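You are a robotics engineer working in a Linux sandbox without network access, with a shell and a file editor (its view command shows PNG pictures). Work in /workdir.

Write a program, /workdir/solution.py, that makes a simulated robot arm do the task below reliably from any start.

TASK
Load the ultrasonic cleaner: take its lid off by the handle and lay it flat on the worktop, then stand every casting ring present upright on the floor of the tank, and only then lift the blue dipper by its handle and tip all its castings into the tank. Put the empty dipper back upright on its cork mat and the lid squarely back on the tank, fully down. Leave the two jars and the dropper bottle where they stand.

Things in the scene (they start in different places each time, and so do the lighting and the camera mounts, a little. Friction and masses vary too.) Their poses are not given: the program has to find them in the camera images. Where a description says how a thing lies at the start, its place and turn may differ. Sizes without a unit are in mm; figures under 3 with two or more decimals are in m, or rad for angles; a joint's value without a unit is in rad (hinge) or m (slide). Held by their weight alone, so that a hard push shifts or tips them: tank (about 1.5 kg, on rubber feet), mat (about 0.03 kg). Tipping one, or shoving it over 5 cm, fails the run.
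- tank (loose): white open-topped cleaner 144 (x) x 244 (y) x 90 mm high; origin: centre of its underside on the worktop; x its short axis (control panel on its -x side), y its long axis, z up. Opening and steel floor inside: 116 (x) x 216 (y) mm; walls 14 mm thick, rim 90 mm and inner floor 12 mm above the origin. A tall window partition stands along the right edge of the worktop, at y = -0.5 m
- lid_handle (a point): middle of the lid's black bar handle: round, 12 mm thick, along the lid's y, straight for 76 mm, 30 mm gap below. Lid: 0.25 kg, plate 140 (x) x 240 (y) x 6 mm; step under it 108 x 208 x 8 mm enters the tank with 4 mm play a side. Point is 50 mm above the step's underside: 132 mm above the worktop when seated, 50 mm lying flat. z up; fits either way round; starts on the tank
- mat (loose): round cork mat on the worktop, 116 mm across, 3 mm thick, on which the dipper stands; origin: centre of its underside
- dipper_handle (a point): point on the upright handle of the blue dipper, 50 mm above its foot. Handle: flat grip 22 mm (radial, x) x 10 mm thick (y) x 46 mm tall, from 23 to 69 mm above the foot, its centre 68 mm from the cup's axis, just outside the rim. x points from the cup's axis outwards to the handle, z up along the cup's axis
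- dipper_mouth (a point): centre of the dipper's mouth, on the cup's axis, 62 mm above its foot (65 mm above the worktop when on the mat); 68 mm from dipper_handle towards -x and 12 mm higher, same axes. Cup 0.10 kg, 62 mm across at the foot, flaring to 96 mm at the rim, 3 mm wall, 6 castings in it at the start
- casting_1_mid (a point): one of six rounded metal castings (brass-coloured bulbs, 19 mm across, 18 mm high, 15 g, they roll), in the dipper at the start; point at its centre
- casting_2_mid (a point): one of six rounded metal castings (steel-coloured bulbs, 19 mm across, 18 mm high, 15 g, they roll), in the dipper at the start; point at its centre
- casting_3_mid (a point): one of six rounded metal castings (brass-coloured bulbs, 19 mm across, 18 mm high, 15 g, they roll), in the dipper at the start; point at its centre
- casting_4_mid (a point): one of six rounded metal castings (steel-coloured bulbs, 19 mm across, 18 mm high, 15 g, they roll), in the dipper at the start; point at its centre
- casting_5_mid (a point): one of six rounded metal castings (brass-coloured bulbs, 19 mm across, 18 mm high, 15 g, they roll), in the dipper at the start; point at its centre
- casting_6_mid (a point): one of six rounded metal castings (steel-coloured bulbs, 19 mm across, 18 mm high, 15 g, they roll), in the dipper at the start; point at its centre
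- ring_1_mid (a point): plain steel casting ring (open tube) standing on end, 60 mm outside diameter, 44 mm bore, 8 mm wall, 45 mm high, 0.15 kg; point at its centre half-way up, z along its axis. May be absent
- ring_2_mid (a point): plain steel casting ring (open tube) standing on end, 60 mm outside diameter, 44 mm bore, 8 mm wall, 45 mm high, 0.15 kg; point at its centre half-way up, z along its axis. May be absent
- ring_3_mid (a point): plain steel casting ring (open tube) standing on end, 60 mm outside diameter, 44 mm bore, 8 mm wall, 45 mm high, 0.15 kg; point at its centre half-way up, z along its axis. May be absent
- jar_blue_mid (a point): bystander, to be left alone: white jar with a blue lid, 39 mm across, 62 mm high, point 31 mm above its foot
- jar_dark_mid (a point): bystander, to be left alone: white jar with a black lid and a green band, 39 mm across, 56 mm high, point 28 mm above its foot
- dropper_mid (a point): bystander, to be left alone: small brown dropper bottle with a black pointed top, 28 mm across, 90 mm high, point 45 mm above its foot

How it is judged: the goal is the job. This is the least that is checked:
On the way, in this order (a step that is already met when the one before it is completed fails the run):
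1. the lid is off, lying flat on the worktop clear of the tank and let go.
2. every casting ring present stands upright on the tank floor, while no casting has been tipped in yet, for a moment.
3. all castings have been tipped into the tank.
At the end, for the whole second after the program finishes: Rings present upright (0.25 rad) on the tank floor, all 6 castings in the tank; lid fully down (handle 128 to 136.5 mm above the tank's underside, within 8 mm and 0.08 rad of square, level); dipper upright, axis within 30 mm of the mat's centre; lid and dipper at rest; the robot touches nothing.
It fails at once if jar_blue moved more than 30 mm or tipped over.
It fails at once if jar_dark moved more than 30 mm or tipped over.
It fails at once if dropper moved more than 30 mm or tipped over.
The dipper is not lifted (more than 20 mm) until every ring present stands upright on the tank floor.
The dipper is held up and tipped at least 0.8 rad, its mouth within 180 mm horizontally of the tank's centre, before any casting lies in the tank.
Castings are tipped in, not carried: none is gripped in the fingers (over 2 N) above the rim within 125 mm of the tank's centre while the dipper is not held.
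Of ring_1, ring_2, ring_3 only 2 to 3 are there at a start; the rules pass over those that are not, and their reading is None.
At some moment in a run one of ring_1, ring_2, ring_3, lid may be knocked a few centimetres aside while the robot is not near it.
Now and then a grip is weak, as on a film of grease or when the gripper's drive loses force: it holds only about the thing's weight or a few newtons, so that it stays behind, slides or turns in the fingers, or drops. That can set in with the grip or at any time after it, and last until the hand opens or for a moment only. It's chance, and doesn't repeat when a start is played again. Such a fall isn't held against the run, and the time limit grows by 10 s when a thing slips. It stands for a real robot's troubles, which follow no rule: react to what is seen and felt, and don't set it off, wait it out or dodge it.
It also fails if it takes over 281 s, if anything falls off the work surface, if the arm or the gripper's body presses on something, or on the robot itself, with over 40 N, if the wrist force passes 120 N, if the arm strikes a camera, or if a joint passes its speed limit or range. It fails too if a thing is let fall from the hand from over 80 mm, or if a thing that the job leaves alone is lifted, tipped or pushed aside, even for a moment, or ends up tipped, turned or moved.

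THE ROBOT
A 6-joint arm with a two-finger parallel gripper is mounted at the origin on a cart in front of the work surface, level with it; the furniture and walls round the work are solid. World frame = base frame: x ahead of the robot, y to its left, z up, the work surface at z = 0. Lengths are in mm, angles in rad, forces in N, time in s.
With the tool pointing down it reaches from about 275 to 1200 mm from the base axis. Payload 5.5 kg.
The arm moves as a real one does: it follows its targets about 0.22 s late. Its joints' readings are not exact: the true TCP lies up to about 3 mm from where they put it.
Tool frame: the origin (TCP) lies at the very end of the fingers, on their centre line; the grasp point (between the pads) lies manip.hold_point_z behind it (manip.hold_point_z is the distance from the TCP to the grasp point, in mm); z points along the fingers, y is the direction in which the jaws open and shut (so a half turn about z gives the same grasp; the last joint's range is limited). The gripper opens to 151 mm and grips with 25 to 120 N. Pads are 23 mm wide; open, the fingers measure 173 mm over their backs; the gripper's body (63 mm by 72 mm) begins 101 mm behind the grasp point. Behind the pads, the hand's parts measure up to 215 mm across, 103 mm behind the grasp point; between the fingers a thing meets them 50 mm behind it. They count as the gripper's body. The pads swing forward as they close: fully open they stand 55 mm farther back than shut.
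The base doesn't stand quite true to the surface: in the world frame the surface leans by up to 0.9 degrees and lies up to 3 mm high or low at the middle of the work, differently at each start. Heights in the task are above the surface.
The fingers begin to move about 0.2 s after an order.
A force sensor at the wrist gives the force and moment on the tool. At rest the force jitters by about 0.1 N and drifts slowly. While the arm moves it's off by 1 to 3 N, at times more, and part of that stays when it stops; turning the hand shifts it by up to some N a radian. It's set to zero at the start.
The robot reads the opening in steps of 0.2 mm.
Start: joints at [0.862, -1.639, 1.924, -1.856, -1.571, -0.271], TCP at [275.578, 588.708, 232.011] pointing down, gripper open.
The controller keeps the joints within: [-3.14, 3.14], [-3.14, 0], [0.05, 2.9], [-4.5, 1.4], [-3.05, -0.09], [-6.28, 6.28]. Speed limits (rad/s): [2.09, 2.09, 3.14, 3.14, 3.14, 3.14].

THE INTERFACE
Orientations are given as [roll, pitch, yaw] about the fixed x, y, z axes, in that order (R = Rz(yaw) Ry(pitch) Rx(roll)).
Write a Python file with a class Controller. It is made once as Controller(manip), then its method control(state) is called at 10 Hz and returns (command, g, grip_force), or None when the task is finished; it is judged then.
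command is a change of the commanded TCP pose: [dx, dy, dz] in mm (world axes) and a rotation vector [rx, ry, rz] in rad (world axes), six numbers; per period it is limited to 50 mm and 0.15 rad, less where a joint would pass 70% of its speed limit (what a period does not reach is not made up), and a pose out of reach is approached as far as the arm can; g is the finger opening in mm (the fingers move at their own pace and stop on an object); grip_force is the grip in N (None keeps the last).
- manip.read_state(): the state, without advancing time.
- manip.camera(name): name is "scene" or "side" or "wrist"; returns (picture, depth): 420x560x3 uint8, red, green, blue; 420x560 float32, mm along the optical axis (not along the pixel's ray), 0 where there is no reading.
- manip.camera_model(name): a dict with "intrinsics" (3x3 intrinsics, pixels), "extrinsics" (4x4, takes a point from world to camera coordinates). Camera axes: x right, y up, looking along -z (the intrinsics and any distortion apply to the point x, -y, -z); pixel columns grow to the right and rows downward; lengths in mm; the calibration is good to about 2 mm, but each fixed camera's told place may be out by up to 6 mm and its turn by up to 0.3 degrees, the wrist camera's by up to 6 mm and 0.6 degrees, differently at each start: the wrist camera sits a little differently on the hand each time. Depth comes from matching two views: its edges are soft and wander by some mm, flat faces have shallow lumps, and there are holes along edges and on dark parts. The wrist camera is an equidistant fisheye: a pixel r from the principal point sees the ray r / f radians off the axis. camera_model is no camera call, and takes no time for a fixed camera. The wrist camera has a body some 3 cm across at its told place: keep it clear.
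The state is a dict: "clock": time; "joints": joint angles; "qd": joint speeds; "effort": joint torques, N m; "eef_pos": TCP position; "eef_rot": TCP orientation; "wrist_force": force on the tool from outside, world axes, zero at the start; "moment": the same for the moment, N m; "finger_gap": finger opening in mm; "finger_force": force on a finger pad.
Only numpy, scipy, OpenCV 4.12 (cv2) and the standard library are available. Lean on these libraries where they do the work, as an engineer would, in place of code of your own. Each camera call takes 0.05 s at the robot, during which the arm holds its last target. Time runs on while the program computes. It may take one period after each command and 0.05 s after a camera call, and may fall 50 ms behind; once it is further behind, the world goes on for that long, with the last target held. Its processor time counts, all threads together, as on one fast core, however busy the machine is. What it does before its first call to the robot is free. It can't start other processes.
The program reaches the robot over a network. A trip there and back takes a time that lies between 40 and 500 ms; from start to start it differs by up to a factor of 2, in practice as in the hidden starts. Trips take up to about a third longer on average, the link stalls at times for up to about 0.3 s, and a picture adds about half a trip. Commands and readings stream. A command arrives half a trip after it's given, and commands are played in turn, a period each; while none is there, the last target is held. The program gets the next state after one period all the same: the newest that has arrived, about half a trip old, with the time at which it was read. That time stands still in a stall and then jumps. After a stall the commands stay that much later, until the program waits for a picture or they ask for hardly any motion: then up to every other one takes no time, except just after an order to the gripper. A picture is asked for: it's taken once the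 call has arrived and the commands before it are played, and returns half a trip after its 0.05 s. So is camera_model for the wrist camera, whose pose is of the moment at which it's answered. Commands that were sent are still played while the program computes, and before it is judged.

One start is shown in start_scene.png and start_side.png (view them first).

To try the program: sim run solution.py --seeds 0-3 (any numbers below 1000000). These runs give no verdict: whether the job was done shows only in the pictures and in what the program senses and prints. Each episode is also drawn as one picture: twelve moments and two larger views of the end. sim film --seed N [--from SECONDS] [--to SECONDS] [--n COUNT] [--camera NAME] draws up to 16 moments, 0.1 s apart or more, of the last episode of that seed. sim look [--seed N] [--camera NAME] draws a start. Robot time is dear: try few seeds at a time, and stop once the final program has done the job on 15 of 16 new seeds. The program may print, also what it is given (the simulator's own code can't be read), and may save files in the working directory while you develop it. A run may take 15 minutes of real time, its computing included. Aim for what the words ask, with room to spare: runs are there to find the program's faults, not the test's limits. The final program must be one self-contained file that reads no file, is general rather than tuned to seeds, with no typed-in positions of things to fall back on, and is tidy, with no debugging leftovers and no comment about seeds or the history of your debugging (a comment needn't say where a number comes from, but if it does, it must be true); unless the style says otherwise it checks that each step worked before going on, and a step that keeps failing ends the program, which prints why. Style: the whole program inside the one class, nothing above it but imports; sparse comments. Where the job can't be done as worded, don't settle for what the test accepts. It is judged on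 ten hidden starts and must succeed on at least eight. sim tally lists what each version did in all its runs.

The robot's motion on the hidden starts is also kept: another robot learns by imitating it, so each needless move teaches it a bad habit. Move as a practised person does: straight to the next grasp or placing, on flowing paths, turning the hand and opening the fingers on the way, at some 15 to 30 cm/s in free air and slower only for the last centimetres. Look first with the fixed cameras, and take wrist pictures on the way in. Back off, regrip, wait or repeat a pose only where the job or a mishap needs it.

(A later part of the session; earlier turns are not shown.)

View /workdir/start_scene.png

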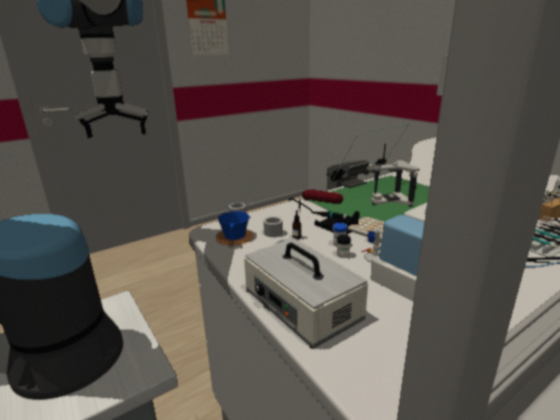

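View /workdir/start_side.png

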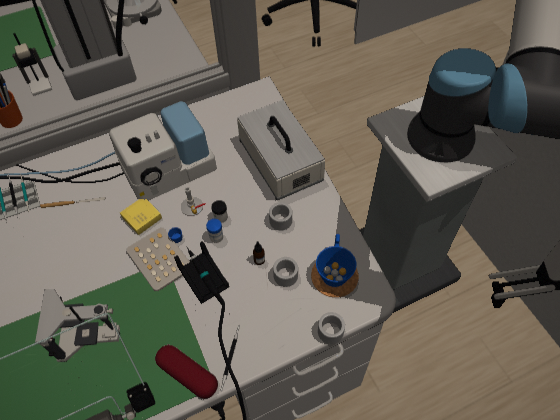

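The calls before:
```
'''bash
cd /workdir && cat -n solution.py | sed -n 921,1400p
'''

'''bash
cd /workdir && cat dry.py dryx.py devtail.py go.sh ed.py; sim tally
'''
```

```text
   921	        points = camera.rays * depth[..., None]
   922	        seen = depth > 0
   923	        eye = camera.eye
   924	        if camera.fisheye:
   925	            eye = self.hand_matrix() @ self.mount
   926	            hand = seen & (points @ self.mount[2, :3].astype(np.float32) + self.mount[2, 3] < 28)
   927	            hand[:120] = False
   928	            seen &= cv2.dilate(hand.astype(np.uint8), np.ones((15, 15), np.uint8)) == 0
   929	        eye = np.linalg.inv(self.surface) @ eye
   930	        kernel = np.ones((3, 3), np.uint8)
   931	        solid = cv2.morphologyEx(depth, cv2.MORPH_GRADIENT, kernel) < 14 * depth / camera.focal
   932	        view = SimpleNamespace(camera=camera, rgb=rgb, seen=seen, solid=solid, eye=eye, z=0.0, white=128.0, depth=depth,
   933	                               cloud=cv2.transform(points, eye[:3]))
   934	        if level:
   935	            plane = self.fit_plane(view, tilted=not camera.fisheye)
   936	            view.eye = np.linalg.inv(self.plane_frame(plane)) @ eye
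   937	            view.cloud = cv2.transform(points, view.eye[:3])
   938	            view.z = plane[2] if camera.fisheye else 0.0
   939	            table = (seen & (np.abs(view.cloud[..., 2]) < 5))[::4, ::4]
   940	            if table.sum() > 100:
   941	                white = np.median(rgb[::4, ::4][table], axis=0)
   942	                view.rgb, view.white = cv2.transform(rgb, np.diag(white.mean() / white)), white.mean()
   943	        return view
   944	
   945	    def fit_plane(self, view, tilted=True):
   946	        """Slopes and height of the worktop about the middle of the work."""
   947	        points = view.cloud[::4, ::4][view.seen[::4, ::4]].astype(float)
   948	        points = points[(np.abs(points - [650, 0, 0]) < [320, 420, 22]).all(1)]
   949	        if len(points) < 100:
   950	            return np.zeros(3)
   951	        rows = np.column_stack([tilted * (points[:, :2] - [500, 0]), np.ones(len(points))])
   952	        plane = np.array([0, 0, np.median(points[:, 2])])
   953	        for band in (10, 6, 4, 3, 2, 2):
   954	            near = np.abs(rows @ plane - points[:, 2]) < band
   955	            plane = np.linalg.lstsq(rows[near], points[near, 2], rcond=None)[0]
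   956	        return plane
   957	
   958	    @staticmethod
   959	    def plane_frame(plane):
   960	        frame = np.eye(4)
   961	        frame[:3, :3] = Rotation.from_rotvec([plane[1], -plane[0], 0]).as_matrix()
   962	        frame[:3, 3] = [500, 0, plane[2]] - frame[:3, :3] @ [500, 0, 0]
   963	        return frame
   964	
   965	    @staticmethod
   966	    def project(camera, eye, points):
   967	        local = (points - eye[:3, 3]) @ eye[:3, :3]
   968	        flat, ahead = local[..., :2] * [1, -1], -local[..., 2:]
   969	        if camera.fisheye:
   970	            radius = np.linalg.norm(flat, axis=-1, keepdims=True) + 1e-9
   971	            return camera.centre + camera.focal * flat * np.arctan2(radius, ahead) / radius
   972	        return camera.centre + camera.focal * flat / np.maximum(ahead, 1)
   973	
   974	    def sample(self, view, grid, z):
   975	        """Colour, measured height and validity of the pixels that look at a level grid."""
   976	        pixels = self.project(view.camera, view.eye, np.dstack([grid, np.full(grid.shape[:2], z)])).astype(np.float32)
   977	        rgb = cv2.remap(view.rgb, pixels, None, cv2.INTER_LINEAR).astype(np.float32)
   978	        height = cv2.remap(np.ascontiguousarray(view.cloud[..., 2]), pixels, None, cv2.INTER_NEAREST)
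   979	        return rgb, height, cv2.remap(view.seen.astype(np.uint8), pixels, None, cv2.INTER_NEAREST) > 0
   980	
   981	    # ------------------------------------------------------------------ finding things
   982	
   983	    @staticmethod
   984	    def ring_shape(x, y, z):
   985	        return np.abs(np.hypot(x, y) - 26) < 4
   986	
   987	    @staticmethod
   988	    def fallen_ring_shape(x, y, z):
   989	        return (np.abs(x) < 22.5) & (np.abs(np.hypot(y, z - 30) - 26) < 4.5)
   990	
   991	    @staticmethod
   992	    def box_shape(x, y, z):
   993	        return (np.abs(x) < 72) & (np.abs(y) < 122)
   994	
   995	    @staticmethod
   996	    def rim_shape(x, y, z):
   997	        return (np.abs(x) < 72) & (np.abs(y) < 122) & ((np.abs(x) > 58) | (np.abs(y) > 108))
   998	
   999	    @staticmethod
  1000	    def lid_shape(x, y, z):
  1001	        bar = (np.abs(x) < 6) & (np.abs(y) < 58) & ((z > 44) | (np.abs(y) > 46))
  1002	        return np.where(z <= 14, (np.abs(x) < 70) & (np.abs(y) < 120), bar)
  1003	
  1004	    @staticmethod
  1005	    def dipper_shape(x, y, z):
  1006	        cup = (z <= 62) & (np.hypot(x, y) < 31 + 17 * z / 62)
  1007	        return cup | ((np.abs(y) < 5) & (x > 0) & (x < 79) & (z > 23) & ((z < 60) | (x > 57)))
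  1008	
  1009	    @staticmethod
  1010	    def blue(rgb):
  1011	        return (rgb[..., 2] > 1.25 * rgb[..., 0] + 6) & (rgb[..., 2] > 1.12 * rgb[..., 1])
  1012	
  1013	    def match(self, view, shape, size, guess, reach, step, turns=(0.0,), count=1, mask=None, by_colour=False,
  1014	              face=None):
  1015	        """The best places for a shape near a guess, as (misfit, pose), by rendering and comparing heights.
  1016	
  1017	        size gives the half length and half width of the window compared, and the shape's height;
  1018	        face is the height of its broadest level face, where that is not its top.
  1019	        """
  1020	        top = guess[2] + (face or size[2])
  1021	        inner = int(np.hypot(*size[:2]) / step) + 1
  1022	        outer = inner + int(reach / step)
  1023	        offsets = step * (np.indices((2 * outer + 1,) * 2).transpose(1, 2, 0) - outer)
  1024	        rgb, height, seen = self.sample(view, guess[:2] + offsets, top)
  1025	        seen &= height > -15
  1026	        height = np.clip(height - guess[2], 0, size[2] + 15)
  1027	        if by_colour:
  1028	            height, seen = size[2] * ndimage.binary_fill_holes(self.blue(rgb)), seen | self.blue(rgb)
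  1029	        if mask is not None:
  1030	            seen &= mask(guess[:2] + offsets, height)
  1031	        height, seen = height.astype(np.float32), seen.astype(np.float32)
  1032	
  1033	        sight = view.eye[:3, 3] - [*guess[:2], top]
  1034	        softness = (0.7 if by_colour else 2.3) * np.linalg.norm(sight) / view.camera.focal / step
  1035	        patch = offsets[outer - inner:outer + inner + 1, outer - inner:outer + inner + 1]
  1036	        levels = np.linspace(0, size[2], 17, dtype=np.float32)[1:, None, None]
  1037	        spread = ((view.eye[2, 3] - guess[2] - levels) / sight[2]).astype(np.float32)
  1038	        misfits = []
  1039	        for turn in turns:
  1040	            pose = [0, 0, 0, guess[3] + turn]
  1041	            local, eye = (self.to_local(xy, pose).astype(np.float32) for xy in (patch, sight[:2]))
  1042	            solid = shape(*(eye[k] + (local[..., k] - eye[k]) * spread for k in (0, 1)), levels)
  1043	            drawn = solid.any(0) * size[2] if by_colour else (solid * levels).max(0)
  1044	            drawn = cv2.GaussianBlur(drawn.astype(np.float32), (0, 0), softness)
  1045	            window = (np.abs(local) < size[:2]).all(2) if size[0] != size[1] else np.hypot(*local.T) < size[0]
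  1046	            window = window.astype(np.float32)
  1047	            sums = [cv2.matchTemplate(a, b, cv2.TM_CCORR) for a, b in (
  1048	                (seen * height ** 2, window), (seen * height, window * drawn),
  1049	                (seen, window * drawn ** 2), (seen, window))]
  1050	            error = (sums[0] - 2 * sums[1] + sums[2]) / np.maximum(sums[3], 1)
  1051	            misfits.append(np.where(sums[3] > 0.2 * window.sum(), np.sqrt(error.clip(0)), 99))
  1052	        misfits, found = np.array(misfits), []
  1053	        shifts = offsets[inner:-inner, inner:-inner]
  1054	        for _ in range(count):
  1055	            k, i, j = np.unravel_index(misfits.argmin(), misfits.shape)
  1056	            found.append((misfits[k, i, j], guess + [*shifts[i, j], 0, turns[k]]))
  1057	            misfits[:, np.linalg.norm(shifts - shifts[i, j], axis=2) < 45] = 99
  1058	        return found
  1059	
  1060	    def blobs(self, mask):
  1061	        """Centres of the map's marked patches, largest first."""
  1062	        labels, count = ndimage.label(mask)
  1063	        order = np.argsort(-np.bincount(labels.ravel())[1:]) + 1
  1064	        return [self.cells[labels == label] for label in order]
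  1065	
  1066	    def spot_tank(self, view):
  1067	        _, height, seen = self.sample(view, self.cells, 96)
  1068	        top = ndimage.binary_closing(seen & (np.abs(height - 96) < 14), np.ones((5, 5)))
  1069	        for cells in self.blobs(ndimage.binary_opening(top, np.ones((13, 13))))[:3]:
  1070	            centre = cells.mean(0)
  1071	            long = np.linalg.svd(cells - centre, full_matrices=False)[2][0]
  1072	            guess = np.array([*centre, 0, self.wrap(np.arctan2(long[1], long[0]) - np.pi / 2, np.pi)])
  1073	            misfit, tank = self.match(view, self.box_shape, (90, 140, 96), guess, 32, 4.0, np.arange(-3, 4) * 0.04)[0]
  1074	            self.dbg('tank', misfit, tank)
  1075	            if misfit < 22:
  1076	                return tank
  1077	        return None
  1078	
  1079	    def spot_dipper(self, view):
  1080	        rgb, height, seen = self.sample(view, self.cells, 65)
  1081	        cups = ndimage.binary_opening(ndimage.binary_fill_holes(self.blue(rgb) & ~(seen & (height > 80))), np.ones((11, 11)))
  1082	        found = [self.match(view, self.dipper_shape, (90, 90, 69), np.array([*cells.mean(0), self.MAT, 0]), 30, 3.0,
  1083	                            np.radians(np.arange(0, 360, 12)), by_colour=True)[0] for cells in self.blobs(cups)[:2]]
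  1084	        misfit, dipper = min(found, key=lambda f: f[0], default=(99, None))
  1085	        self.dbg('dipper', misfit, dipper)
  1086	        return dipper if misfit < 18 else None
  1087	
  1088	    def spot_rings(self, view):
  1089	        middle = np.array([*(self.tank[:2] + self.dipper[:2]) / 2, 0, 0])
  1090	        found = []
  1091	        for _, guess in self.match(view, self.ring_shape, (42, 42, 45), middle, 420, 4.0, count=10):
  1092	            misfit, ring = self.match(view, self.ring_shape, (42, 42, 45), guess, 10, 2.0)[0]
  1093	            self.dbg('ring?', misfit, ring, self.is_steel(view, ring, 26, 45))
  1094	            if misfit < 10 and self.is_steel(view, ring, 26, 45):
  1095	                found.append(ring)
  1096	        return found
  1097	
  1098	    def inside_tank(self, grid, height):
  1099	        return (np.abs(self.to_local(grid, self.tank)) < [56, 106]).all(2) & (height < 66)
  1100	
  1101	    def find_rings(self, view, near, reach, in_tank=False):
  1102	        mask = self.inside_tank if in_tank else None
  1103	        start = np.array([*near[:2], self.FLOOR * in_tank, 0])
  1104	        circle = self.circle(32)
  1105	        points, tangents = np.vstack([30 * circle, 22 * circle]) + [0, 0, 45], np.cross([0, 0, 1], [*circle, *circle])
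  1106	        found = []
  1107	        for rough, guess in self.match(view, self.ring_shape, (35, 35, 45), start, reach, 3.0, count=4, mask=mask):
  1108	            if rough < 17:
  1109	                misfit, ring = self.match(view, self.ring_shape, (33, 33, 45), guess, 9, 1.5, mask=mask)[0]
  1110	                self.dbg('ring', rough, misfit, ring)
  1111	                if misfit < (11 if in_tank else 9):
  1112	                    found.append(self.refine(view, ring, points, tangents))
  1113	        return found
  1114	
  1115	    def find_fallen_rings(self, view, near, reach):
  1116	        """Rings on their sides, best fit first; a pose's x is the ring's axis."""
  1117	        found = []
  1118	        for start, within, mask in (([*near[:2], 0, 0], reach, None), ([*self.tank[:2], self.FLOOR, 0], 90, self.inside_tank)):
  1119	            for _, guess in self.match(view, self.fallen_ring_shape, (42, 42, 60), np.array(start), within, 4.0,
  1120	                                       np.arange(8) * np.pi / 8, count=3, mask=mask):
  1121	                misfit, ring = self.match(view, self.fallen_ring_shape, (40, 40, 60), guess, 10, 1.5,
  1122	                                          np.arange(-5, 6) * 0.06, mask=mask)[0]
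  1123	                standing = self.match(view, self.ring_shape, (33, 33, 45), ring, 30, 3.0, mask=mask)[0][0]
  1124	                self.dbg('fallen', misfit, ring, standing)
  1125	                if (misfit < min(9.5, standing - 3) and self.over_tank(ring) == (mask is not None)
  1126	                        and self.is_steel(view, ring, 14, 55)):
  1127	                    found.append((misfit, ring + [0, 0, view.z, 0]))
  1128	        return [ring for _, ring in sorted(found, key=lambda f: f[0])]
  1129	
  1130	    def is_steel(self, view, pose, radius, height):
  1131	        rgb = self.sample(view, pose[:2] + radius * self.circle(24)[None, :, :2], pose[2] + height)[0][0]
  1132	        return np.mean((np.ptp(rgb, axis=1) < 0.25 * rgb.mean(1)) & (rgb.mean(1) > 0.35 * view.white)) > 0.7
  1133	
  1134	    def tool_points(self, depth):
  1135	        return cv2.transform(self.cameras["wrist"].rays * depth[..., None], self.mount[:3])
  1136	
  1137	    def ring_sag(self, view):
  1138	        """How far the ring in hand has slid down the pads."""
  1139	        points = self.tool_points(view.depth)
  1140	        x, y, z = np.moveaxis(points, 2, 0)
  1141	        top = (np.abs(np.hypot(x, y) - 26) < 3) & (np.abs(y) < 14) & (np.abs(z) < 40)
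  1142	        sag = np.percentile(z[top], 20) + 44.5 - self.RING_GRASP if top.sum() > 40 else 0.0
  1143	        self.dbg('sag', sag)
  1144	        return float(np.clip(sag, 0, 20))
  1145	
  1146	    def measure_cup(self, rgb, depth):
  1147	        """Fits the cup in hand to its blue surface; True if nothing lies in it."""
  1148	        points, blue = self.tool_points(depth)[::2, ::2], self.blue(rgb.astype(np.float32))[::2, ::2]
  1149	        near = (np.linalg.norm(points, axis=2) < 150) & (np.abs(points[..., 1]) < 52)
  1150	        surface = points[near & blue & (np.abs(points[..., 1]) > 8)][::3].astype(float)
  1151	        if len(surface) < 60:
  1152	            return None
  1153	
  1154	        def profile(points, carry):
  1155	            origin = self.cup_to_tool(np.zeros(3), carry)
  1156	            cup = (points - origin) @ (self.cup_to_tool(np.eye(3), carry) - origin).T
  1157	            return np.hypot(cup[:, 0], cup[:, 1]), cup[:, 2]
  1158	
  1159	        def residuals(x):
  1160	            r, h = profile(surface, x / [60, 1, 1])
  1161	            wall = np.hypot((r - 28 - h * 17 / 62) * 0.96, np.maximum(np.abs(h - 32) - 30, 0))
  1162	            return np.minimum(wall, np.hypot(h - 3, np.maximum(r - 29, 0)))
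  1163	
  1164	        fits = []
  1165	        for turn in (0, 0.4, 0.8, 1.2):
  1166	            start = (self.carry + [turn, 0, 0]) * [60, 1, 1]
  1167	            fits.append(least_squares(residuals, start, loss="soft_l1", f_scale=1.5, max_nfev=25))
  1168	            if np.median(fits[-1].fun) < 1.2:
  1169	                break
  1170	        carry = min(fits, key=lambda fit: fit.cost).x / [60, 1, 1]
  1171	        if (np.abs(carry - self.carry) > [0.07, 4, 4]).any():
  1172	            self.carry = carry
  1173	        r, h = profile(points[near & ~blue], carry)
  1174	        filled = np.sum((h > 5) & (h < 60) & (r < 25 + h * 17 / 62))
  1175	        self.dbg('cup', carry, self.carry, len(fits), np.median(fits[-1].fun), filled)
  1176	        return bool(filled < 20)
  1177	
  1178	    def lid_planes(self, view, guess):
  1179	        """Frames in which the lid's plate may be level: where it is expected, then on the largest flat faces."""
  1180	        frame = np.eye(4)
  1181	        frame[:3, 3] = *guess[:2], self.LID_SEAT * (guess[2] > 40)
  1182	        yield frame, 0.4
  1183	        points = view.cloud[view.seen & view.solid][::9].astype(float)
  1184	        points = points[(np.linalg.norm(points[:, :2] - guess[:2], axis=1) < 200) & (np.abs(points[:, 2] - 90) < 82)]
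  1185	        chance = np.random.default_rng(0)
  1186	        for _ in range(3):
  1187	            if len(points) < 200:
  1188	                return
  1189	            trios = points[chance.integers(len(points), size=(150, 3))]
  1190	            normals = np.cross(trios[:, 1] - trios[:, 0], trios[:, 2] - trios[:, 0])
  1191	            normals /= np.linalg.norm(normals, axis=1, keepdims=True) + 1e-9
  1192	            inliers = np.abs(normals @ points.T - (normals * trios[:, 0]).sum(1)[:, None]) < 1.5
  1193	            best = inliers[(inliers.sum(1) * (np.abs(normals[:, 2]) > 0.6)).argmax()]
  1194	            face, points = points[best], points[~best]
  1195	            normal = np.linalg.svd(face - face.mean(0), full_matrices=False)[2][2]
  1196	            normal *= np.sign(normal[2])
  1197	            frame = np.eye(4)
  1198	            frame[:3, :3] = Rotation.align_vectors([normal], [[0, 0, 1]])[0].as_matrix()
  1199	            frame[:3, 3] = face.mean(0) - 14 * normal
  1200	            yield frame, 0.8
  1201	
  1202	    def find_lid(self, view, guess):
  1203	        """The lid's pose, taken at its handle, and the lean of its normal along its own x and y."""
  1204	        found = []
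  1205	        for frame, turn in self.lid_planes(view, guess):
  1206	            level = SimpleNamespace(**{**vars(view), "eye": np.linalg.inv(frame) @ view.eye, "z": 0.0})
  1207	            level.cloud = np.maximum(cv2.transform(view.cloud, np.linalg.inv(frame)[:3]), np.float32([-1e4, -1e4, 0]))
  1208	            lid = np.array([0, 0, 0, guess[3]])
  1209	            for reach, step, turns in ((80, 4.0, np.arange(-turn, turn + 0.01, 0.1)), (8, 2.0, np.arange(-3, 4) * 0.02)):
  1210	                misfit, lid = self.match(level, self.lid_shape, (80, 130, 56), lid, reach, step, turns, face=14)[0]
  1211	            found.append((misfit, lid, level, frame))
  1212	            self.dbg('lid', misfit, lid, frame[:3, 2], frame[:3, 3])
  1213	            if misfit < 5.3:
  1214	                break
  1215	        misfit, lid, level, frame = min(found, key=lambda f: f[0])
  1216	        if misfit > 11:
  1217	            return None
  1218	        edges = np.vstack([self.rectangle(70, 120, 14), self.rectangle(6, 38, 50)[::2]])
  1219	        lid = self.refine(level, lid, *self.along(edges, 16))
  1220	        handle = frame[:3] @ [*lid[:2], self.LID_BAR, 1]
  1221	        bar = frame[:3, :2] @ [-np.sin(lid[3]), np.cos(lid[3])]
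  1222	        yaw = self.nearest(np.arctan2(-bar[0], bar[1]), guess[3], np.pi)
  1223	        tilt = self.to_local(frame[:2, 2], [0, 0, 0, yaw])
  1224	        return np.array([*handle[:2], handle[2] - self.LID_BAR + view.z, yaw]), tilt * (np.hypot(*tilt) > 0.015)
  1225	
  1226	    def lid_is_seated(self, view):
  1227	        offset = self.lid - self.tank
  1228	        if abs(offset[2] - self.LID_SEAT) > 10:
  1229	            return False
  1230	        _, height, seen = self.sample(view, self.to_world(np.mgrid[-55:56:5, -105:106:5].T, self.lid), 96)
  1231	        plate = height[seen & (height < 115)]
  1232	        self.dbg('seated', offset, np.percentile(plate, [5, 50, 85]))
  1233	        return np.hypot(*offset[:2]) < 7 and abs(self.wrap(offset[3], np.pi)) < 0.06 and np.percentile(plate, 85) < 99
  1234	
  1235	    def find_tank(self, view):
  1236	        tank = np.array([*self.tank[:2], self.RIM - 24, self.tank[3]])
  1237	        for reach, step, turn in ((40, 4.0, 0.05), (6, 1.5, 0.012)):
  1238	            misfit, tank = self.match(view, self.rim_shape, (82, 132, 24), tank, reach, step, np.arange(-3, 4) * turn)[0]
  1239	        self.dbg('tank', misfit, tank)
  1240	        if misfit > 9:
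  1241	            return None
  1242	        edges = np.vstack([self.rectangle(58, 108, self.RIM - 1), self.rectangle(72, 122, self.RIM - 1)])
  1243	        return self.refine(view, tank * [1, 1, 0, 1], *self.along(edges, 20), spread=0.4)
  1244	
  1245	    def find_dipper(self, view, guess):
  1246	        dipper = np.array([*guess[:2], self.MAT, guess[3]])
  1247	        for reach, step, turn in ((45, 3.0, 0.12), (6, 1.5, 0.02)):
  1248	            misfit, dipper = self.match(view, self.dipper_shape, (86, 86, 69), dipper, reach, step,
  1249	                                        np.arange(-4, 5) * turn, by_colour=True)[0]
  1250	        self.dbg('dipper', misfit, dipper)
  1251	        if misfit > 18:
  1252	            return None
  1253	        circle = self.circle(40)[3:-2]
  1254	        sides, tangents = self.along(np.array([[[60, y, 67], [76, y, 67]] for y in (-5, 5)], float), 6)
  1255	        return self.refine(view, dipper, np.vstack([48 * circle + [0, 0, 62], sides]),
  1256	                           np.vstack([np.cross([0, 0, 1], circle), tangents]))
  1257	
  1258	    def refine(self, view, pose, points, tangents, spread=2.0):
  1259	        """Fits a thing's edges to the picture and returns its pose in the planning frame."""
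  1260	        def moved(x):
  1261	            return pose + [x[0], x[1], 0, x[2] / 100]
  1262	
  1263	        def pixels(x, shift=0.0):
  1264	            local, at = points + shift * tangents, moved(x)
  1265	            return self.project(view.camera, view.eye,
  1266	                                np.column_stack([self.to_world(local[:, :2], at), local[:, 2] + at[2]]))
  1267	
  1268	        open_view = cv2.morphologyEx(view.seen.astype(np.uint8), cv2.MORPH_CLOSE, np.ones((9, 9), np.uint8))
  1269	        x, agree = self.snap(self.edge_image(view.rgb), pixels, np.zeros(3), spread, (3, 1.5), usable=open_view)
  1270	        self.dbg('  refine', x, agree, view.z, draw=(view, pixels(x)))
  1271	        return moved(x) + [0, 0, view.z, 0]
  1272	
  1273	    def snap(self, image, pixels, start, spread, reaches, signed=False, usable=None):
  1274	        """Moves a model's edge points onto the picture's edges; gives the fit and the share that agree."""
  1275	        x = start
  1276	        for reach in reaches:
  1277	            at, normals = pixels(x), self.normals(pixels, x)
  1278	            offsets = np.arange(-reach, reach + 0.1, 0.25)
  1279	            line = at[:, None] + offsets[:, None] * normals[:, None]
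  1280	            rise = self.pick(image, line + 0.7 * normals[:, None]) - self.pick(image, line - 0.7 * normals[:, None])
  1281	            rise = rise if signed else np.abs(rise)
  1282	            best = rise.argmax(1)
  1283	            target = line[np.arange(len(at)), best]
  1284	            good = (rise.max(1) > 0.04) & (best > 0) & (best < len(offsets) - 1)
  1285	            if usable is not None:
  1286	                good &= self.pick(usable, at) > 0.9
  1287	
  1288	            def residuals(x):
  1289	                return np.r_[2 * good * ((pixels(x) - target) * normals).sum(1), (x - start) / spread]
  1290	
  1291	            x = least_squares(residuals, x, loss="soft_l1", max_nfev=8).x
  1292	        return x, np.mean(good & (np.abs(residuals(x)[:len(at)]) < 2))
  1293	
  1294	    @staticmethod
  1295	    def edge_image(rgb):
  1296	        return cv2.GaussianBlur(np.log(cv2.cvtColor(rgb, cv2.COLOR_RGB2GRAY).astype(np.float32) + 10), (0, 0), 0.7)
  1297	
  1298	    @staticmethod
  1299	    def pick(image, pixels):
  1300	        return ndimage.map_coordinates(image, [pixels[..., 1], pixels[..., 0]], order=1, output=float)
  1301	
  1302	    @staticmethod
  1303	    def normals(pixels, x):
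  1304	        along = pixels(x, 0.1) - pixels(x)
  1305	        return along[:, ::-1] * [1, -1] / np.linalg.norm(along, axis=1, keepdims=True)
  1306	
  1307	    @staticmethod
  1308	    def along(segments, count):
  1309	        """Points along straight edges, and the edges' directions there."""
  1310	        spans = segments[:, 1] - segments[:, 0]
  1311	        points = segments[:, :1] + np.linspace(0, 1, count)[:, None] * spans[:, None]
  1312	        return points.reshape(-1, 3), np.repeat(spans / np.linalg.norm(spans, axis=1, keepdims=True), count, 0)
  1313	
  1314	    @staticmethod
  1315	    def rectangle(x, y, z):
  1316	        corners = np.array([[x, -y, z], [x, y, z], [-x, y, z], [-x, -y, z]], float)
  1317	        return np.stack([corners, np.roll(corners, -1, 0)], 1)
  1318	
  1319	    @staticmethod
  1320	    def circle(count):
  1321	        angles = np.linspace(0, 2 * np.pi, count, endpoint=False)
  1322	        return np.column_stack([np.cos(angles), np.sin(angles), 0 * angles])
  1323	
  1324	    def dbg(self, *a, draw=None):
  1325	        pass
```

```text
from lib import *
import solution,time,sys
from scipy.spatial.transform import Rotation as R
np.set_printoptions(suppress=True,linewidth=200,precision=2)
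class M:
    hold_point_z=18.
    def __init__(s,d):s.d=d
    def camera(s,n):return s.d[n][0]
    def camera_model(s,n):return s.d[n][2]
    def read_state(s):return s.c.state
class C(solution.Controller):
    inside=()
    def look(s,*a,**k):
        yield from s.hold(4)
    def find_lid(s,v,g):return g.copy()
    def find_tank(s,v):return s.tank
    def find_dipper(s,v,g):return g.copy()
    def find_rings(s,v,near,reach,in_tank=False):return list(s.inside) if in_tank else [near]
    def lid_is_seated(s,v):return s.lid[2]>50
    def release(s,g):
        if s.width==60:s.inside=s.inside+(s.pose[:4].copy(),)
        yield from super().release(g)
    def choose_pour(s,*a):
        arc=super().choose_pour(*a);s.info='lean %.2f pour %s'%(s.lean,arc[-1]);return arc
    def choose_lid_place(s):
        p=super().choose_lid_place();s.lp=p;return p
    def note(s,t):pass
    info='';lp=0
try: exec(open('dryx.py').read())
except FileNotFoundError: pass
ims=[]
for i,d in enumerate(load()):
    if len(sys.argv)>1 and str(i) not in sys.argv[1:]:continue
    m=M(d);c=m.c=C(m);st=dict(d['st']);P=[];cpu=[]
    while True:
        t=time.process_time();o=c.control(st);cpu.append(time.process_time()-t)
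        if o is None:break
        P.append(c.pose.copy());g=c.gap or c.width
        st=dict(st,clock=st['clock']+.1,eef_pos=c.sent[:3,3].copy(),eef_rot=R.from_matrix(c.sent[:3,:3]).as_euler('xyz'),finger_gap=g,finger_force=0 if c.gap else c.grip)
    if not P: continue
    P=np.array(P);q,pts=c.solve_arm(P);q=np.unwrap(q,axis=0)
    print(i,'elbow %.0f'%c.elbow_room(P).min(),'arm %.0f'%(pts[...,2]-55-c.height_near(pts,55)).min(),'q5',q[:,4].min().round(2),q[:,4].max().round(2),'q6 %.1f'%abs(q[:,5]).max(),'qd %.2f'%(abs(np.diff(q,axis=0))/.1/c.JOINT_SPEED*.55).max(),'zmax %.0f'%P[20:,2].max(),'cpu',np.sort(cpu)[-3:],c.info,c.lp[:2])
    I=cv2.resize(cv2.applyColorMap(np.clip(c.heights*1.5,0,255).astype(np.uint8),cv2.COLORMAP_BONE),None,fx=2,fy=2,interpolation=0)
    for p in P: cv2.circle(I,tuple(int(v) for v in ((p[:2]-c.MAP_ORIGIN)/2.5)[::-1]),1,cv2.applyColorMap(np.uint8([[min(p[2],255)]]),cv2.COLORMAP_TURBO)[0,0].tolist(),-1)
    Z=np.full((130,408,3),255,np.uint8)
    for p in P: cv2.circle(Z,(int(407-(p[1]+540)/2.5),int(129-p[2]/2.5)),1,(0,0,0),-1)
    ims.append(np.vstack([I[:350][::-1,::-1],Z]))
while len(ims)%5:ims.append(0*ims[0])
cv2.imwrite('a.png',np.vstack([np.hstack(ims[j:j+5]) for j in range(0,min(len(ims),20),5)]))
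if len(sys.argv)>1:
    e=c.elbow_room(P)
    for k in np.where(e<0)[0]: print(k,P[k],e[k].round())
def _ic(s):
    yield from s.hold(3)
    s.felt=s.state;return True
def _mt(s,v,whole=False): s.inside=list(s.placed)
def _rel(s,g):
    if s.width==60:s.placed=s.placed+(s.pose[:4].copy(),)
    yield from solution.Controller.release(s,g)
def _cp(s,*a):
    arc=solution.Controller.choose_pour(s,*a);s.info='lean %.2f pour %s'%(s.carry[0],arc[-1]);return arc
def _gr(s,*a,**k): yield from ()
_sr=solution.Controller.spot_rings
C.placed=();C.inspect_cup=_ic;C.measure_tank=_mt;C.release=_rel;C.choose_pour=_cp;C.gather_rings=_gr
C.find_lid=lambda s,v,g:(g.copy(),np.zeros(2));C.ring_sag=lambda s,v:0
C.spot_rings=lambda s,v:[] if s.placed else _sr(s,v)


import pickle as _pk, time as _tm
_Base = Controller
class _Rec:
    def __init__(s, m, c): s.m=m; s.c=c; s.hold_point_z=m.hold_point_z
    def camera(s, n):
        a=s.m.camera(n); s.c.ev.append(('cam',n,a)); return a
    def camera_model(s, n):
        a=s.m.camera_model(n); s.c.ev.append(('mod',n,a)); return a
    def read_state(s):
        a=s.m.read_state(); s.c.ev.append(('read',None,a)); return a
class Controller(_Base):
    def __init__(s, m):
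        s.ev=[]; s.f=None; s.low=0
        np.set_printoptions(suppress=True,linewidth=150,precision=2)
        super().__init__(_Rec(m,s))
    def control(s, st):
        s.ev.append(('st',None,st))
        if s.gap==0 and getattr(s,'_g',0)>12 and (st['finger_force']<0.6*s.grip): print('  %.1f WEAK gap %.1f f %.1f'%(st['clock'],st['finger_gap'],st['finger_force']),st['eef_pos'],st['wrist_force']) if s.low<6 else 0; s.low+=1
        s._g=getattr(s,'_g',0)+1 if s.gap==0 else 0
        if s.gap>0: s.low=0
        try:
            o=super().control(st)
        finally:
            if s.f is None:
                s.key=k=[e for e in s.ev if e[0]=='mod'][0][2]['extrinsics'][0,3]
                n='/workdir/d/run_%d_%d.pkl'%(abs(k*1000),_tm.time()%100000); print('LOG',n); s.f=open(n,'wb')
            s.ev.append(('out',getattr(s,'pose',None),(s.gap,s.grip,s.sent[:3,3].copy())))
            for e in s.ev: _pk.dump(e,s.f)
            s.f.flush(); s.ev=[]
        return s.inject(o,st)
    def dbg(s,*a,draw=None):
        print('  %.1f'%s.state['clock'],*[np.round(x,2) if not isinstance(x,str) and x is not None else x for x in a]) if a[0] not in ('ring?','  refine') else None

    mode=None; cur=None; n=0; left=0; og=0; cnt=None
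    def modes(s):
        if s.mode is None:
            import json
            s.mode=json.load(open('/workdir/modes.json')).get('%.1f'%abs(s.key),[]); s.cnt={}
            if s.mode: print('INJECT',s.mode)
        return s.mode
    def close(s,w,f):
        ok=yield from super().close(w,f)
        s.modes(); s.cnt[w]=s.cnt.get(w,0)+1; s.cur=(w,s.cnt[w]); s.p0=s.pose.copy()
        for m in s.mode:
            if ok and m[0]=='tumble' and (60,m[1])==s.cur:
                yield from s.follow(s.blend([s.pose,s.pose+[0,0,30,0,-0.2],s.pose+[0,0,28,0,-1.0]]))
                yield from s.hold(3); s.left,s.og=6,75; yield from s.hold(12)
                yield from s.follow(s.blend([s.pose,s.pose+[0,0,70,0,0],s.pose+[0,0,90,0,1.0]]))
        return ok
    def release(s,g):
        for m in s.modes():
            if m[0]=='shove' and (60,m[1])==s.cur:
                yield from s.follow(s.blend([s.pose,s.pose+[0,m[2],0,0,0]]),land=True); yield from s.hold(2)
            if m[0]=='topple' and (60,m[1])==s.cur:
                p=s.pose.copy()
                yield from s.follow(s.blend([p,p+[0,0,40,0,0],p+[0,0,42,0,m[2]]]));yield from s.hold(3); s.gap=68; yield from s.hold(8)
                yield from s.follow(s.blend([s.pose,s.pose+[0,0,60,0,0],p+[0,0,110,0,0]]))
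        s.cur=None
        yield from super().release(g)
    def inject(s,o,st):
        if o is None: return o
        for m in s.modes():
            if m[0]=='drop' and tuple(m[1:3])==s.cur and len(m)==7 and (np.linalg.norm(s.pose[:2]-s.p0[:2])>m[3] if m[3]>0 else s.pose[2]-s.p0[2]>-m[3]):
                s.left,s.og=m[4],m[5]; m.append(0); print('  INJECT drop at',s.pose)
        if s.left>0:
            s.left-=1; return o[0],s.og,o[2]
        return o
cd /workdir; cat solution.py devtail.py > dev.py; sim run dev.py --seeds $1 > last.log 2>&1; cat last.log >> all.log; cat last.log
s=open('/workdir/solution.py').read()
def rep(a,b):
    global s
    assert s.count(a)==1,(a,s.count(a)); s=s.replace(a,b)
def func(name,new):
    global s
    i=s.index('    def %s('%name);j=min(k for k in (s.find('\n    def ',i+5),s.find('\n    @static',i+5),s.find('\n    # ----',i+5),len(s)) if k>0)
    s=s[:i]+new.strip('\n')+'\n'+s[j:] if new.strip() else s[:i]+s[j+1:]
def save(): open('/workdir/solution.py','w').write(s)
version 1, cap.py: 8 runs, on seeds 0-7; peak wrist force 0 N, highest fall 0 mm, largest shift of a thing to be left alone 0 mm
version 2, cap.py: 20 runs, on seeds 8-27; peak wrist force 0 N, highest fall 0 mm, largest shift of a thing to be left alone 0 mm
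version 3, ex1.py: 1 runs, on seeds 0; peak wrist force 1 N, highest fall 0 mm, largest shift of a thing to be left alone 0 mm
version 4, dev.py: 1 runs, on seeds 1; peak wrist force 12 N, highest fall 0 mm, largest shift of a thing to be left alone 0 mm
version 5, dev.py: 1 runs, on seeds 1; peak wrist force 14 N, highest fall 0 mm, largest shift of a thing to be left alone 0 mm
version 6, dev.py: 1 runs, on seeds 1; peak wrist force 0 N, highest fall 0 mm, largest shift of a thing to be left alone 0 mm
version 7, dev.py: 1 runs, on seeds 1; peak wrist force 14 N, highest fall 63 mm, largest shift of a thing to be left alone 0 mm
version 8, dev.py: 6 runs, on seeds 2-7; peak wrist force 120 N, highest fall 106 mm, largest shift of a thing to be left alone 0 mm
version 9, dev.py: 4 runs, on seeds 0,3-4,8; peak wrist force 0 N, highest fall 0 mm, largest shift of a thing to be left alone 0 mm
version 10, dev.py: 4 runs, on seeds 0,3-4,8; peak wrist force 40 N, highest fall 724 mm, largest shift of a thing to be left alone 0 mm
The program as it stands hasn't run.
```

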